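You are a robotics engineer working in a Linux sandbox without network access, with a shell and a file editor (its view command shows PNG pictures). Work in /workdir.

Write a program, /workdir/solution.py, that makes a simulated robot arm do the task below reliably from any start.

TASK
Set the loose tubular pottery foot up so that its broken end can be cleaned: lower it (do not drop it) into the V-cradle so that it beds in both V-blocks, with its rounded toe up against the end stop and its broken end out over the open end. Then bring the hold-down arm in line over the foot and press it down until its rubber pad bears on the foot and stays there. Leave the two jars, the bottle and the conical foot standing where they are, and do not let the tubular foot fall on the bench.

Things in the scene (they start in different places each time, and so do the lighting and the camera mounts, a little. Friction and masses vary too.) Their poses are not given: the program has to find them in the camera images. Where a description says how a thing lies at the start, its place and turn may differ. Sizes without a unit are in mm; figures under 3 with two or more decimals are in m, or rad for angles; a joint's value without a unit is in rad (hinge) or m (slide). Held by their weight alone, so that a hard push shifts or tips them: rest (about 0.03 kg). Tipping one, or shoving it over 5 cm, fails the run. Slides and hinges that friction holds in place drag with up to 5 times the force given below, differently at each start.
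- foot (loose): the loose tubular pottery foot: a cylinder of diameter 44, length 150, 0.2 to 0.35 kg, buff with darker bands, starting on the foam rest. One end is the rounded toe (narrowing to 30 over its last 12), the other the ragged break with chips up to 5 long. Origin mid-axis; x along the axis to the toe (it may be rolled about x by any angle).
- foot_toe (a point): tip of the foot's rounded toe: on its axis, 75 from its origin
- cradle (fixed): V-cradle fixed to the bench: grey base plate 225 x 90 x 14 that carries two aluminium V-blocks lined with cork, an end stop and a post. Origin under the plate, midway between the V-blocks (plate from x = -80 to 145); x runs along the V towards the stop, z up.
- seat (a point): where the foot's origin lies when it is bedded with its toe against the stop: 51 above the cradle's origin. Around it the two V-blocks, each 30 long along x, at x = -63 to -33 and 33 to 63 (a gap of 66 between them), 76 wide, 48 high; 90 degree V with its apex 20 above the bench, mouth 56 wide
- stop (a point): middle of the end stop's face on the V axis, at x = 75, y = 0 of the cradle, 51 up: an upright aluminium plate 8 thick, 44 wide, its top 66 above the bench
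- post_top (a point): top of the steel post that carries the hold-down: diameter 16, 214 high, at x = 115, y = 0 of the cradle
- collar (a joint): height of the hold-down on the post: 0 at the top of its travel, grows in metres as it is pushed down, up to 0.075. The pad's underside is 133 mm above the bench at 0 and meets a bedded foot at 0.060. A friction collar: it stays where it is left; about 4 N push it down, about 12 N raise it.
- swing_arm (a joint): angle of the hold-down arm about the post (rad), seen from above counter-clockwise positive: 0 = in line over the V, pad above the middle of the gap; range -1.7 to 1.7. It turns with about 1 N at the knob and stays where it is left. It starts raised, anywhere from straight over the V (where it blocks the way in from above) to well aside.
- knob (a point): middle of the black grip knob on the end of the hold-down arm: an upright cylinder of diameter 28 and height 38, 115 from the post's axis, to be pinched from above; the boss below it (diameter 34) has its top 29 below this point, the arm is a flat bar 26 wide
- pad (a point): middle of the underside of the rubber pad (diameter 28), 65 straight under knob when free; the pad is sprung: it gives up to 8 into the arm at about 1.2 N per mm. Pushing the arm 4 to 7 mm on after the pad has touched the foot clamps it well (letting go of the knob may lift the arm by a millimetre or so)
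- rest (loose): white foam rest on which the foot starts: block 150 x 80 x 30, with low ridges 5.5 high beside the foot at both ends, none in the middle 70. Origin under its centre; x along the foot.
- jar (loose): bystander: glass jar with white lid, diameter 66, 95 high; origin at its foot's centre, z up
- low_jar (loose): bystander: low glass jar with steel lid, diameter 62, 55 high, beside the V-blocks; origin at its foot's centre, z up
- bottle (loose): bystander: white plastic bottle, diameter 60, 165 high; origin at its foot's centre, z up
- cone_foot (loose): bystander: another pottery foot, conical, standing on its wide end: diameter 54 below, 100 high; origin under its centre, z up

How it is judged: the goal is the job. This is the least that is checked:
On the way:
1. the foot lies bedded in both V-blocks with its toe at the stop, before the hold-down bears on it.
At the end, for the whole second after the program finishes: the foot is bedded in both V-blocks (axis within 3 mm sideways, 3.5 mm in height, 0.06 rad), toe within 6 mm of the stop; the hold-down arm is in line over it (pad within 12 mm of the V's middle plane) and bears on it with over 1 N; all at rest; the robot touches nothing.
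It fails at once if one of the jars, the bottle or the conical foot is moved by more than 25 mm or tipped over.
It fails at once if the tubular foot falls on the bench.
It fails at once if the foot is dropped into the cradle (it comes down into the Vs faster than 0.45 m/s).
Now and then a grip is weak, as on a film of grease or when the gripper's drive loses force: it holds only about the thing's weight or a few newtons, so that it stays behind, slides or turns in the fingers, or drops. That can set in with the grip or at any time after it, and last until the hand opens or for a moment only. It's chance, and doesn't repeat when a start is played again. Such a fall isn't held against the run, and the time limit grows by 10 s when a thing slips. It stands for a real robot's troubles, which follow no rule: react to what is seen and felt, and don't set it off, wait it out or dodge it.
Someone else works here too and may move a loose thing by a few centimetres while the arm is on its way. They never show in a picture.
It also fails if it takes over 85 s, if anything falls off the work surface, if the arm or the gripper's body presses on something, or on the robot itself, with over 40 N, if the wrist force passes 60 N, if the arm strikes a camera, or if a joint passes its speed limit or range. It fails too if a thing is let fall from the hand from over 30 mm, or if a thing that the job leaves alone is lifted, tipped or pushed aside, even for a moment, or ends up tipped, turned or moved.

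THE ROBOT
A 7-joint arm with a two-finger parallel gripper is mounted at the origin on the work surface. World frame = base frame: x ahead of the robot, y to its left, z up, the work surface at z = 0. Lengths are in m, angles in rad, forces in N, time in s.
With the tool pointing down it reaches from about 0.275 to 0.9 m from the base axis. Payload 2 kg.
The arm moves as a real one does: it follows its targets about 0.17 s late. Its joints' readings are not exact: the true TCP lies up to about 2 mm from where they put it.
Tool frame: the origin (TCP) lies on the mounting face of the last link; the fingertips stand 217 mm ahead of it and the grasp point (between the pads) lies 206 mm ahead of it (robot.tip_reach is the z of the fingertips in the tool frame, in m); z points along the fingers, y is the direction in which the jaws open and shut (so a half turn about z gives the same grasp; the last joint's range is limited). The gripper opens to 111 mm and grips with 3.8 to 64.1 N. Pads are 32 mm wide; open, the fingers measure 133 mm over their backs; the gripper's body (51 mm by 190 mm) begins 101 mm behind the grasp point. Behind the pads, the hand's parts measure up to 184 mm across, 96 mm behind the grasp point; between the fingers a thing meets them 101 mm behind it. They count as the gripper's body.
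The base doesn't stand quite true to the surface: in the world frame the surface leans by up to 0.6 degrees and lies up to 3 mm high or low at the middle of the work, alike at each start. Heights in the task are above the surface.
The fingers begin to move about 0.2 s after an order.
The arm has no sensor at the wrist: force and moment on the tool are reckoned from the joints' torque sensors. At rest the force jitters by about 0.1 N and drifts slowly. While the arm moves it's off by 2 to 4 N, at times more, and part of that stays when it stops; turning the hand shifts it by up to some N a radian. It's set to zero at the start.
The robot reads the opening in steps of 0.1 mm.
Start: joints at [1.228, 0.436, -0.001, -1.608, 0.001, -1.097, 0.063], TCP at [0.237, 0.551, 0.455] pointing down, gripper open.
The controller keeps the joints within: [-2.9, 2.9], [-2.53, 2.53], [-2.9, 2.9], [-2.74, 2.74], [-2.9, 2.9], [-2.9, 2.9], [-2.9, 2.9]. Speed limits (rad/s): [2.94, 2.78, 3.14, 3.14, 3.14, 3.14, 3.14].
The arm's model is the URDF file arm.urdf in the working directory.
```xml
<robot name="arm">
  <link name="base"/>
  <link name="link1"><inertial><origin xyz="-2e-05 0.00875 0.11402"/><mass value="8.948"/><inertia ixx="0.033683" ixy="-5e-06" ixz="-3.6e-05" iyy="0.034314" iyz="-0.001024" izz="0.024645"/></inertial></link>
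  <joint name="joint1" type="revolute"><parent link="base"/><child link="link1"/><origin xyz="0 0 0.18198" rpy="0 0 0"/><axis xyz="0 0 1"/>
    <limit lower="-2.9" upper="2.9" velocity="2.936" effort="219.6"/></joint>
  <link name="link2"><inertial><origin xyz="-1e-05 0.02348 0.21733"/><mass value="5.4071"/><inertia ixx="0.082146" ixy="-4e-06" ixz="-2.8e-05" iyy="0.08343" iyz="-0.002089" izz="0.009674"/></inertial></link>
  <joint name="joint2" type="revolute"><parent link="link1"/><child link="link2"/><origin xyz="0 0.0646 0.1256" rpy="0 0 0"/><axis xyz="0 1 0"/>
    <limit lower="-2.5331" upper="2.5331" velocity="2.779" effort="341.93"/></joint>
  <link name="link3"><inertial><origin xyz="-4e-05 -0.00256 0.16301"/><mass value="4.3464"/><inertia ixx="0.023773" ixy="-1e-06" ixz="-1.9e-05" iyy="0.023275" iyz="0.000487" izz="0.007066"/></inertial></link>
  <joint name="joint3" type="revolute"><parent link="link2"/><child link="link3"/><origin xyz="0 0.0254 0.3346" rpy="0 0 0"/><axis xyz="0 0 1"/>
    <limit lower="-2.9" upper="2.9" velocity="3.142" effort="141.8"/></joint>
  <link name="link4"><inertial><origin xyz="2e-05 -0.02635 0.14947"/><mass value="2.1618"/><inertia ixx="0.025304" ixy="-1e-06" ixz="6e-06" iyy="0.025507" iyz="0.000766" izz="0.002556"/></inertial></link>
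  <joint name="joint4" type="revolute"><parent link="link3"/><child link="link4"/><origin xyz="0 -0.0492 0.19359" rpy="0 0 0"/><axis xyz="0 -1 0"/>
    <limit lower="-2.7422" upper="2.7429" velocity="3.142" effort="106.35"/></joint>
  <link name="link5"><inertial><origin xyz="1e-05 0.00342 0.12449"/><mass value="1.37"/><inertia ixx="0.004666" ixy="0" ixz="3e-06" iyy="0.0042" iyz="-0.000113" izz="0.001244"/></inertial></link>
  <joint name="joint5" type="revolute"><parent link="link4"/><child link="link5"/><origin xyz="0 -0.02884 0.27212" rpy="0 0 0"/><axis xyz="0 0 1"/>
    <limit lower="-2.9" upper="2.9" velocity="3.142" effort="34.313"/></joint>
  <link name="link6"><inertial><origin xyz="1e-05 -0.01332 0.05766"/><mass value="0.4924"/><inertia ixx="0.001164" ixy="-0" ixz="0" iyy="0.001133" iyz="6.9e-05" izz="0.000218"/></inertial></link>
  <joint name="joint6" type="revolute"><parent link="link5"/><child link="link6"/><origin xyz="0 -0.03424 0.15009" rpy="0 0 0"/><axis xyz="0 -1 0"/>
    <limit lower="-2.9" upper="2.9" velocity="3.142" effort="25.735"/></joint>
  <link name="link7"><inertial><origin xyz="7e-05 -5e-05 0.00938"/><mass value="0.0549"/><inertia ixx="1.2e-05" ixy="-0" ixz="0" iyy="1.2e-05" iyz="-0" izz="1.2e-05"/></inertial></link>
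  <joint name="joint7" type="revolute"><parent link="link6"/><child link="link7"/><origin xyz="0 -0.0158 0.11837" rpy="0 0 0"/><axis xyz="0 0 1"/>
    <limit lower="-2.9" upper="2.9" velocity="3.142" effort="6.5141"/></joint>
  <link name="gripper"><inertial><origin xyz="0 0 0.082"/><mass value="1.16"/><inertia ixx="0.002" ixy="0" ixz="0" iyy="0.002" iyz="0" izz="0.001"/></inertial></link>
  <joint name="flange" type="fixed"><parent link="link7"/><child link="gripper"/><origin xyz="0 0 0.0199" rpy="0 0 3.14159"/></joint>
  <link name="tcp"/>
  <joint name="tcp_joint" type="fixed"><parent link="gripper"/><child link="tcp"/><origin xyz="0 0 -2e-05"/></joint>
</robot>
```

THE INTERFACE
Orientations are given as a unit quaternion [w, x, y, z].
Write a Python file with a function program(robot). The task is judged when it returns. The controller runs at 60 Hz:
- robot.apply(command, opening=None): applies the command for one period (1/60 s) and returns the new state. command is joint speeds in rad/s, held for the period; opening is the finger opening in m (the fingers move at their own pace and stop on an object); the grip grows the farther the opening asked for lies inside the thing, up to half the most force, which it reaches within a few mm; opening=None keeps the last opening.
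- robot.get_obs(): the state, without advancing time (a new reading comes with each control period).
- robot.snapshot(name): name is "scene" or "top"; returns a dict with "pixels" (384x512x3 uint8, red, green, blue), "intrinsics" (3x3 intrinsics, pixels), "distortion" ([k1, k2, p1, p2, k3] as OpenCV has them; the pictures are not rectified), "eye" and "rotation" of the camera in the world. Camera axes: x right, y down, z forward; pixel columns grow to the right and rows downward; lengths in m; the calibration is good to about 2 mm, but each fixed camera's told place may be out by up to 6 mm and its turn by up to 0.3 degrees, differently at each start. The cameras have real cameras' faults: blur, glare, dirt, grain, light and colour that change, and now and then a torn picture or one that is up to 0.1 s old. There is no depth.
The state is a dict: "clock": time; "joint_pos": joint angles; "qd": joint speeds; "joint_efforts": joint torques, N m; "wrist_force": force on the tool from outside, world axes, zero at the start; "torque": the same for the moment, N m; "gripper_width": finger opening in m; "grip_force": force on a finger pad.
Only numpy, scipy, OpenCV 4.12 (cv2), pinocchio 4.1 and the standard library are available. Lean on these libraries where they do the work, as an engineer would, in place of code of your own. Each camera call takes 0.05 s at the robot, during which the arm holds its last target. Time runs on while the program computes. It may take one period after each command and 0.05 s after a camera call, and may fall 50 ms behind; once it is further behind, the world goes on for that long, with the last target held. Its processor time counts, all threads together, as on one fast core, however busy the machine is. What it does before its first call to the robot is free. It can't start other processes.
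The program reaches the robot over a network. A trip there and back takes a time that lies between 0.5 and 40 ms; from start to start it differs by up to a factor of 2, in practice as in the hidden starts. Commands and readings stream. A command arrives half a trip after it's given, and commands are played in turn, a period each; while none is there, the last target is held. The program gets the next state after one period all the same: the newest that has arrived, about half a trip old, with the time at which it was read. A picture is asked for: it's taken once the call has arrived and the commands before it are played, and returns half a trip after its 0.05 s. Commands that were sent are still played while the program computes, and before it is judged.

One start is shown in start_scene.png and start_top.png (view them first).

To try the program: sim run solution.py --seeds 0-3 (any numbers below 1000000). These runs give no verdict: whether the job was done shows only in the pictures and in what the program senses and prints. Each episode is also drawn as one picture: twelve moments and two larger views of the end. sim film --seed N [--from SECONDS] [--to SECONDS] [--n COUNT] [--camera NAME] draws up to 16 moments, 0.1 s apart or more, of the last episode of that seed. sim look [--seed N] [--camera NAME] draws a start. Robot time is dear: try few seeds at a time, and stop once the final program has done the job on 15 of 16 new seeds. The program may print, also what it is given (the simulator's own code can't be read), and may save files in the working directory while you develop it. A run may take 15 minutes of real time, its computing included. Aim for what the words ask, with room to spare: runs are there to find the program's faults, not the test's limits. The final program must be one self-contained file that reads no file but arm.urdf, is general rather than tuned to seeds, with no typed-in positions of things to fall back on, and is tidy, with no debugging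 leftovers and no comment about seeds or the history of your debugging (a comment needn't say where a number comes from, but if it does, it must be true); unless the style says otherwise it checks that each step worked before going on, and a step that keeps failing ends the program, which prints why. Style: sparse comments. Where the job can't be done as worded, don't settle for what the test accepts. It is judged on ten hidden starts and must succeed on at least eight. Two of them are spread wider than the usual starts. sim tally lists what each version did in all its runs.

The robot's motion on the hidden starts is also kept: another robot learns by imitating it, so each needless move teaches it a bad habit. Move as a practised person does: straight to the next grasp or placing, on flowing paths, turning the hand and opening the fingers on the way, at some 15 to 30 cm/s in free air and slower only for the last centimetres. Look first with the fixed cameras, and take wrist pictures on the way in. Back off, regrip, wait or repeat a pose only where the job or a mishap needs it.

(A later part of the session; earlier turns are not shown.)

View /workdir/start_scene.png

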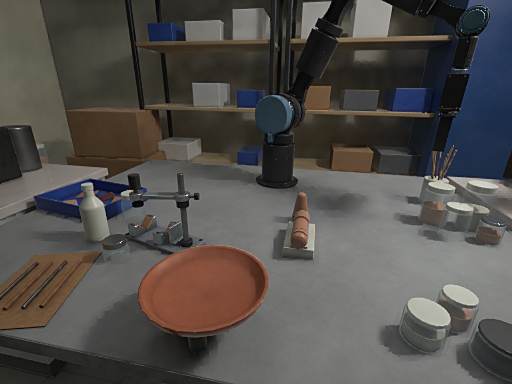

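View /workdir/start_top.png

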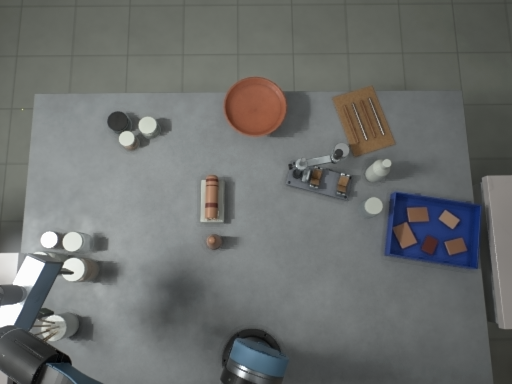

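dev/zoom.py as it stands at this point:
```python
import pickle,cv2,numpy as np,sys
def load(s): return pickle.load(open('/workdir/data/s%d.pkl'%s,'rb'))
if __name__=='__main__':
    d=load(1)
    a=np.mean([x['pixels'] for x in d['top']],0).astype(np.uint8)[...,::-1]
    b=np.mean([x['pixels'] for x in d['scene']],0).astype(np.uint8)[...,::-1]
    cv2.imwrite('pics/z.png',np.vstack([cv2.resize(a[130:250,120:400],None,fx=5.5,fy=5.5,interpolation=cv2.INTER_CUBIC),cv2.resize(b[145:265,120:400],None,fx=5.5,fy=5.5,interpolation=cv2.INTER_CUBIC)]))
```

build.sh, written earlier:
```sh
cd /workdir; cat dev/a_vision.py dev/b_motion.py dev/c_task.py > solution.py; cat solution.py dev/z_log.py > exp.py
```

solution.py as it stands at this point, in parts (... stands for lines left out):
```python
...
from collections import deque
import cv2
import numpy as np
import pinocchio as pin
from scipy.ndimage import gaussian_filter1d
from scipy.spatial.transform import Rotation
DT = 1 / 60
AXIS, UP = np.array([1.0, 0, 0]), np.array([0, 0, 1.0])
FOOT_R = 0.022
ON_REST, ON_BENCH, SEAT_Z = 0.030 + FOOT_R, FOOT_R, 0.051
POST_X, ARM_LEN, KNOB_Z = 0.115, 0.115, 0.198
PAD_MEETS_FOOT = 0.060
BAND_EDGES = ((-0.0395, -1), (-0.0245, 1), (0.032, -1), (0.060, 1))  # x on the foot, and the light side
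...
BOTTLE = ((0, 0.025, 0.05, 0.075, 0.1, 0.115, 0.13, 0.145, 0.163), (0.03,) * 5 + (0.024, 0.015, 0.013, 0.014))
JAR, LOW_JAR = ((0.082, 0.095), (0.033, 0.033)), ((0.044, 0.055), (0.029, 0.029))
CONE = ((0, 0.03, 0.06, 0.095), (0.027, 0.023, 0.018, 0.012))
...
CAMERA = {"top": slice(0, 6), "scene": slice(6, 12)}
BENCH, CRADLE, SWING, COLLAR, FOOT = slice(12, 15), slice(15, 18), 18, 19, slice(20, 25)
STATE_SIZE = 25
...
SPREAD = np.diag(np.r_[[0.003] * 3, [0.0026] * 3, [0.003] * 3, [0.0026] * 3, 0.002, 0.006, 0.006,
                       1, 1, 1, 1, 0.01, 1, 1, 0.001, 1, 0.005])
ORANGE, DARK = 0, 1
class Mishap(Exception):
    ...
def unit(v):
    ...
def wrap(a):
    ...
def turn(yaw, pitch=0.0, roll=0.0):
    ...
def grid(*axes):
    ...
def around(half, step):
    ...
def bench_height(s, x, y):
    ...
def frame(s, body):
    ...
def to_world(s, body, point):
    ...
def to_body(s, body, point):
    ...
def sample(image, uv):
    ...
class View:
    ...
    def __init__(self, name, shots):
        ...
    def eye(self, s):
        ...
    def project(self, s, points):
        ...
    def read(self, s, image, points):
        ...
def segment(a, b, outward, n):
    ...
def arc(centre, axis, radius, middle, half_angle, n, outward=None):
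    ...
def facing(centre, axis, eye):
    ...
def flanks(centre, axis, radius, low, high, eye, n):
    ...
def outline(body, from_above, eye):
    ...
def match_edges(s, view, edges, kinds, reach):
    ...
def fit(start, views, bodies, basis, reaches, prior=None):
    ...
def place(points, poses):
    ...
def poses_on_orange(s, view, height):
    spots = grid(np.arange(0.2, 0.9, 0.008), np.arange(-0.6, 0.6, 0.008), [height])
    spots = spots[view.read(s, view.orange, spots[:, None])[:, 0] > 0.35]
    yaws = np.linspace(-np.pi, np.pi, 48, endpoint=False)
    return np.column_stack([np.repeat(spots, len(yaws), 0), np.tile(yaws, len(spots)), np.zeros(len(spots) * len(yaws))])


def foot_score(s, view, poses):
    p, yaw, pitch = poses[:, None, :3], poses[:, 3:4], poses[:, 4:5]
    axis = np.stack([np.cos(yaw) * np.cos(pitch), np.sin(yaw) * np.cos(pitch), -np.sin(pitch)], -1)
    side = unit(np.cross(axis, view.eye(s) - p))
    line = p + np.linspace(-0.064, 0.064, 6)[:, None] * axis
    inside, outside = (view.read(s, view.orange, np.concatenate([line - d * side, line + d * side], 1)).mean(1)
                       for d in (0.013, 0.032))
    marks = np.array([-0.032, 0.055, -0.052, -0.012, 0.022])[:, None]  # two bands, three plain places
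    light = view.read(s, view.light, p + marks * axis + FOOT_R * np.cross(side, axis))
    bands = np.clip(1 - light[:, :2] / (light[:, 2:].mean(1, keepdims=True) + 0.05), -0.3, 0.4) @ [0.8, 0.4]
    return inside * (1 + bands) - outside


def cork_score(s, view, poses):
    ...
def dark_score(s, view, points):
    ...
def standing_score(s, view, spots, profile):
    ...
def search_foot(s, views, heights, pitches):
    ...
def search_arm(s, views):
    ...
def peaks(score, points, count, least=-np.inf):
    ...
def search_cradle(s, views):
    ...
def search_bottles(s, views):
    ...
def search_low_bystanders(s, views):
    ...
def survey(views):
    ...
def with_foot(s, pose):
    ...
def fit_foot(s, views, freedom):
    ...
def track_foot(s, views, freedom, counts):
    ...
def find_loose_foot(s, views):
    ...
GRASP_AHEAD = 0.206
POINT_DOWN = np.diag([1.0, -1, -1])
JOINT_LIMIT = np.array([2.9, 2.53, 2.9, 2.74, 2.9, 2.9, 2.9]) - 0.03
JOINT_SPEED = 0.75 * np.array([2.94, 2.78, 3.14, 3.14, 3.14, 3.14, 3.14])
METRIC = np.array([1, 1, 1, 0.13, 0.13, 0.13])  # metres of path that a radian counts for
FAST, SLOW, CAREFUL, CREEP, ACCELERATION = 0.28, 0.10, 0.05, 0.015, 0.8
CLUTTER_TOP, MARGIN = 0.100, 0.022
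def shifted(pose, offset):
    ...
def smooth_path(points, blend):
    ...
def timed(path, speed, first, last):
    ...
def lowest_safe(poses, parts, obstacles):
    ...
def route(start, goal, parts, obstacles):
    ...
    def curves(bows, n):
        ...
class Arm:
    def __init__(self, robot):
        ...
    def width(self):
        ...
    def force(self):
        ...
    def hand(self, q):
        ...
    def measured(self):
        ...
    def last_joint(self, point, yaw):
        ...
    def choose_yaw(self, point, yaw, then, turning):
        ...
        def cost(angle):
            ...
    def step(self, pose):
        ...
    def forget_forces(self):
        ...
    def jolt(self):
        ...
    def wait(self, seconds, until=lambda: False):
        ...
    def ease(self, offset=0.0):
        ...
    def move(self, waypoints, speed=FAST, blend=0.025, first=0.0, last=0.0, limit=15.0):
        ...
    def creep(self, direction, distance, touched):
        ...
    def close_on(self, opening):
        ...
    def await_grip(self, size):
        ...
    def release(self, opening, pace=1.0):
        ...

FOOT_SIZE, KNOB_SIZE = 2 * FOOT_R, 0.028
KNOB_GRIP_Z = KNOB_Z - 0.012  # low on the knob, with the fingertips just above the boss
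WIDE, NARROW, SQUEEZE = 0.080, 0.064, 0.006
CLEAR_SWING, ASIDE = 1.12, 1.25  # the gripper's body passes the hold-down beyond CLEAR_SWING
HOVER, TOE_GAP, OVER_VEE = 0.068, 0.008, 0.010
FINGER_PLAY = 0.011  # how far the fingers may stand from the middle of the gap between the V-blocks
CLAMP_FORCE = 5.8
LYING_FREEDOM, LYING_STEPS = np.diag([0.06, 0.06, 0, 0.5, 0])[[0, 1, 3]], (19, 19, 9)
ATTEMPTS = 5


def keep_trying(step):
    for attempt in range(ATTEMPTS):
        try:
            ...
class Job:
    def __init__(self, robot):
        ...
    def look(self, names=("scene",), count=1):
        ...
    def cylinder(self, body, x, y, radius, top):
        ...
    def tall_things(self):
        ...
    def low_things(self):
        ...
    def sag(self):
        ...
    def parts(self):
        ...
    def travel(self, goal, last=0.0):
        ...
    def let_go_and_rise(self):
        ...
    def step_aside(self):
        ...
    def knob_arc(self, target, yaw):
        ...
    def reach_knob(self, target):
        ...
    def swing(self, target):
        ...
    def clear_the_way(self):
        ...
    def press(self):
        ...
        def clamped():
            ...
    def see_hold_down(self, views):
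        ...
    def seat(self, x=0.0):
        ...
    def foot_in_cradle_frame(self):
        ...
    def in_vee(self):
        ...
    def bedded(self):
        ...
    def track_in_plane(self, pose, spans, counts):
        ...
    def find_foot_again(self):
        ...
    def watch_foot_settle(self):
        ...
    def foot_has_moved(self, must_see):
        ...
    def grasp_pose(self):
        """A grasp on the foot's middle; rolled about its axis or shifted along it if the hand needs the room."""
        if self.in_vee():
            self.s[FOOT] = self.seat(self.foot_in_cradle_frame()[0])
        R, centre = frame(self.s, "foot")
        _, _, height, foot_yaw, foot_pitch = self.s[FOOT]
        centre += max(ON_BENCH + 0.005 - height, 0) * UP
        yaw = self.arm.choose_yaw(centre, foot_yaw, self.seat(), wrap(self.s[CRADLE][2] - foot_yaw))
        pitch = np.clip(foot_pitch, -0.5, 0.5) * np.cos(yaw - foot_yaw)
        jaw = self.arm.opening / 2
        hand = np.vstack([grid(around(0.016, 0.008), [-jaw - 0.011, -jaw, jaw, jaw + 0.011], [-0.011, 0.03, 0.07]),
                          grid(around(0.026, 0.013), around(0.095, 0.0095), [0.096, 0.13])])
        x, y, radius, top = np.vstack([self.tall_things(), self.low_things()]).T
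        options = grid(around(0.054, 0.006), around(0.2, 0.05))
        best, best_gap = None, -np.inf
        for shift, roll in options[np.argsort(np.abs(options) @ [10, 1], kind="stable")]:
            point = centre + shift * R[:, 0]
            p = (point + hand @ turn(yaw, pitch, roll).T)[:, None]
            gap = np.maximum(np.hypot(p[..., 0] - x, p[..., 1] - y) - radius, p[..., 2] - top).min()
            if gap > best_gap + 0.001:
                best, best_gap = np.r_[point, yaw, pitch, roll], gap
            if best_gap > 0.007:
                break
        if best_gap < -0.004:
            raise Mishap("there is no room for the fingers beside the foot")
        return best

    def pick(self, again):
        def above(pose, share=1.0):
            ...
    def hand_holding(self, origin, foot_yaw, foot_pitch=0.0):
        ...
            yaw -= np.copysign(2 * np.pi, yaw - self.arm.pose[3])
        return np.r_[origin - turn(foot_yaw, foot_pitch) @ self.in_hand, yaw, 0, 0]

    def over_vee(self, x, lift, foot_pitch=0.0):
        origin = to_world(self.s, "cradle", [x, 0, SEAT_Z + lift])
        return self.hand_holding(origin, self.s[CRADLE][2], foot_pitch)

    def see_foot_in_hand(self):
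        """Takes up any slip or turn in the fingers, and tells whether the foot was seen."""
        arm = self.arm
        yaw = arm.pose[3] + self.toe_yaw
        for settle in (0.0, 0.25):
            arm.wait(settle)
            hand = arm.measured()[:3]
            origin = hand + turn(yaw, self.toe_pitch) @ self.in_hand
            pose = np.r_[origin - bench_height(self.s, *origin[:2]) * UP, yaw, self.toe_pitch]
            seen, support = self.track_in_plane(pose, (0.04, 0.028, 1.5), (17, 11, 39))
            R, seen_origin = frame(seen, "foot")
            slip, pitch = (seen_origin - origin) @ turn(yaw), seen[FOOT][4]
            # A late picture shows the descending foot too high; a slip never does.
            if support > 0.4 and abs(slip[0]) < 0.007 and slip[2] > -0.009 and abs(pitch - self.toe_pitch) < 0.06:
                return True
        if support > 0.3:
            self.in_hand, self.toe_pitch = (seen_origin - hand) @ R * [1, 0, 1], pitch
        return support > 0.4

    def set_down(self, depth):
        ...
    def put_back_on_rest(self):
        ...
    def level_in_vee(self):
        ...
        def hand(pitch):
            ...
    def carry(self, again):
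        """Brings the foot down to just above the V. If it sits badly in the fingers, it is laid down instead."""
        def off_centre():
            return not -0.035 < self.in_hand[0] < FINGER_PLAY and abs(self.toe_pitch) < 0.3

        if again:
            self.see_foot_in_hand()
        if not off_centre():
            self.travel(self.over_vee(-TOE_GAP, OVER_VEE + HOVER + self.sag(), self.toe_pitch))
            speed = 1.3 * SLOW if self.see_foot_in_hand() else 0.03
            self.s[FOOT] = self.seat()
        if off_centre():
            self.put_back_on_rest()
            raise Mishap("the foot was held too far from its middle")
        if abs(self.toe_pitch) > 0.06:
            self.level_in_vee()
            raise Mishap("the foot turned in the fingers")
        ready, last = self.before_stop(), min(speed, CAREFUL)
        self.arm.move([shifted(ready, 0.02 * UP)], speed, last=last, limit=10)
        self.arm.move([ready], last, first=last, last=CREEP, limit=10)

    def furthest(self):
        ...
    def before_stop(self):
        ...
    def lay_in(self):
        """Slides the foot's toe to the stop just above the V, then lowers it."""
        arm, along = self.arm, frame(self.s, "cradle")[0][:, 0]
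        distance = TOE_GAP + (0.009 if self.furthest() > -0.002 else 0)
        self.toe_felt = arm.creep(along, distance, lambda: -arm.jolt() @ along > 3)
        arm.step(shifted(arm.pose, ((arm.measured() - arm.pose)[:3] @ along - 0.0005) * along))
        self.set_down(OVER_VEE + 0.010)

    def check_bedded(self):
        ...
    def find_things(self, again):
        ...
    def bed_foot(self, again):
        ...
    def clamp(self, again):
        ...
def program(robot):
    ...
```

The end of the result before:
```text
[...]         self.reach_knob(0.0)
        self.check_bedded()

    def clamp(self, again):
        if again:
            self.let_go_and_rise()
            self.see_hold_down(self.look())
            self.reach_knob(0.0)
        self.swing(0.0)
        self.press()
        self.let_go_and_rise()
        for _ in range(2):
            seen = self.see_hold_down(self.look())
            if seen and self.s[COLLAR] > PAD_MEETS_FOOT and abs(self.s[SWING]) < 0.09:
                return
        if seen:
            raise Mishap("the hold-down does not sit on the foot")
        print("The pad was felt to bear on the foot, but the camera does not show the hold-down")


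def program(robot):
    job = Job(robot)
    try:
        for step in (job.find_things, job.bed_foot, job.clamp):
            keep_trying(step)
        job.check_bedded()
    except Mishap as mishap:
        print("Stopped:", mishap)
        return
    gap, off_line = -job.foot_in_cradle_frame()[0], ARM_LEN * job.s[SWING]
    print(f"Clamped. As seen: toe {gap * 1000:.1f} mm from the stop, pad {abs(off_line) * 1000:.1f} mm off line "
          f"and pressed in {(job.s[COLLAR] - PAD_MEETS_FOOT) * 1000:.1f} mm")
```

```bash
cd /workdir; python3 - <<'E'
def rep(a,b):
    global t
    assert t.count(a)==1,(a,t.count(a)); t=t.replace(a,b)
def between(a,b,new):
    global t
    i=t.index(a); j=t.index(b,i) if b else len(t); t=t[:i]+new+t[j:]
t=open('dev/a_vision.py').read()
between("    yaws = np.linspace(-np.pi","\n\ndef foot_score",'''    angles = grid(np.linspace(-np.pi, np.pi, 48, endpoint=False), [0])
    return np.hstack([np.repeat(spots, len(angles), 0), np.tile(angles, (len(spots), 1))])
''')
open('dev/a_vision.py','w').write(t)
t=open('dev/c_task.py').read()
rep("CLAMP_FORCE = 5.8\n","GOOD_HOLD = (-0.035, FINGER_PLAY)  # the held foot's origin, ahead of the grasp point, for laying it in the V\nCLAMP_FORCE = 5.8\n")
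between("        options = grid(around(0.054","        if best_gap < -0.004",'''        options = grid(around(0.054, 0.006), around(0.2, 0.05))
        awkward = (-options[:, 0] < GOOD_HOLD[0]) | (-options[:, 0] > GOOD_HOLD[1])
        best, best_gap = None, -np.inf
        for i in np.argsort(np.abs(options) @ [10, 1] + awkward):
            if best_gap > (0.003 if awkward[i] else 0.007):
                break
            shift, roll = options[i]
            point = centre + shift * R[:, 0]
            p = (point + hand @ turn(yaw, pitch, roll).T)[:, None]
            gap = np.maximum(np.hypot(p[..., 0] - x, p[..., 1] - y) - radius, p[..., 2] - top).min()
            if gap > best_gap + 0.001:
                best, best_gap = np.r_[point, yaw, pitch, roll], gap
''')
rep("not -0.035 < self.in_hand[0] < FINGER_PLAY and","not GOOD_HOLD[0] < self.in_hand[0] < GOOD_HOLD[1] and")
rep("    def see_foot_in_hand(self):","    def see_foot_in_hand(self, suspect=False):")
rep("        for settle in (0.0, 0.25):","        for settle in (0.1,) if suspect else (0.0, 0.25):")
rep('''            if support > 0.4 and abs(slip[0]) < 0.007 and slip[2] > -0.009 and abs(pitch - self.toe_pitch) < 0.06:
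''','''            unchanged = abs(slip[0]) < 0.007 and slip[2] > -0.005 and abs(pitch - self.toe_pitch) < 0.06
            if support > 0.4 and unchanged and not suspect:
''')
rep("        if again:\n            self.see_foot_in_hand()","        if again:\n            self.see_foot_in_hand(suspect=True)")
rep('''        self.toe_felt = arm.creep(along, distance, lambda: -arm.jolt() @ along > 3)
''','''        touched = arm.creep(along, distance, lambda: -arm.jolt() @ along > 3)
        self.toe_felt = touched and to_body(self.s, "cradle", arm.measured()[:3])[0] + self.in_hand[0] > -0.004
''')
open('dev/c_task.py','w').write(t)
E
sh dev/build.sh; awk 'length>120' solution.py; OMP_NUM_THREADS=1 python3 - <<'E'
import sys,time; sys.path.insert(0,'dev')
from zoom import *
from solution import *
np.set_printoptions(precision=3,suppress=True,linewidth=200)
class R:
    def __init__(s,d): s.d=d; s.i=0
    def get_obs(s): return s.d['obs']
    def snapshot(s,n): s.i+=1; return s.d[n][(s.i//2)%3]
odd=0;tot=0
for sd in range(64):
    j=Job(R(load(sd))); j.find_things(False); s=j.s; j.arm.opening=WIDE
    if abs(s[SWING])<CLEAR_SWING: s[SWING]=np.copysign(ASIDE,s[SWING]-.15)
    f=s[FOOT].copy(); out=[]
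    for k,a in enumerate([None,*np.arange(8)*np.pi/4]):
        s[FOOT]=f+(0 if a is None else [.04*np.cos(a),.04*np.sin(a),0,0,0]); j.on_rest=s[FOOT].copy()
        try: g=j.grasp_pose(); sh=(g[:3]-frame(s,'foot')[1])@frame(s,'foot')[0][:,0]; r=(round(sh*1e3),round(float(g[5]),2))
        except Mishap: r='none'
        if r!=(0,0): out.append((k,r))
    if out: print(sd,out)
E
python3 - <<'E'
import ast,re
t=open('/workdir/solution.py').read()
names=set(re.findall(r'^\s*def (\w+)',t,re.M))|set(re.findall(r'\b[A-Z][A-Z_]{2,}\b',t))
print('used once:',[n for n in names if len(re.findall(r'\b'+n+r'\b',t))<2])
E
```

```text
20 [(3, (0, 0.05))]
used once: ['INTER_LINEAR', 'BORDER_REPLICATE', 'program', 'LOCAL_WORLD_ALIGNED']
```

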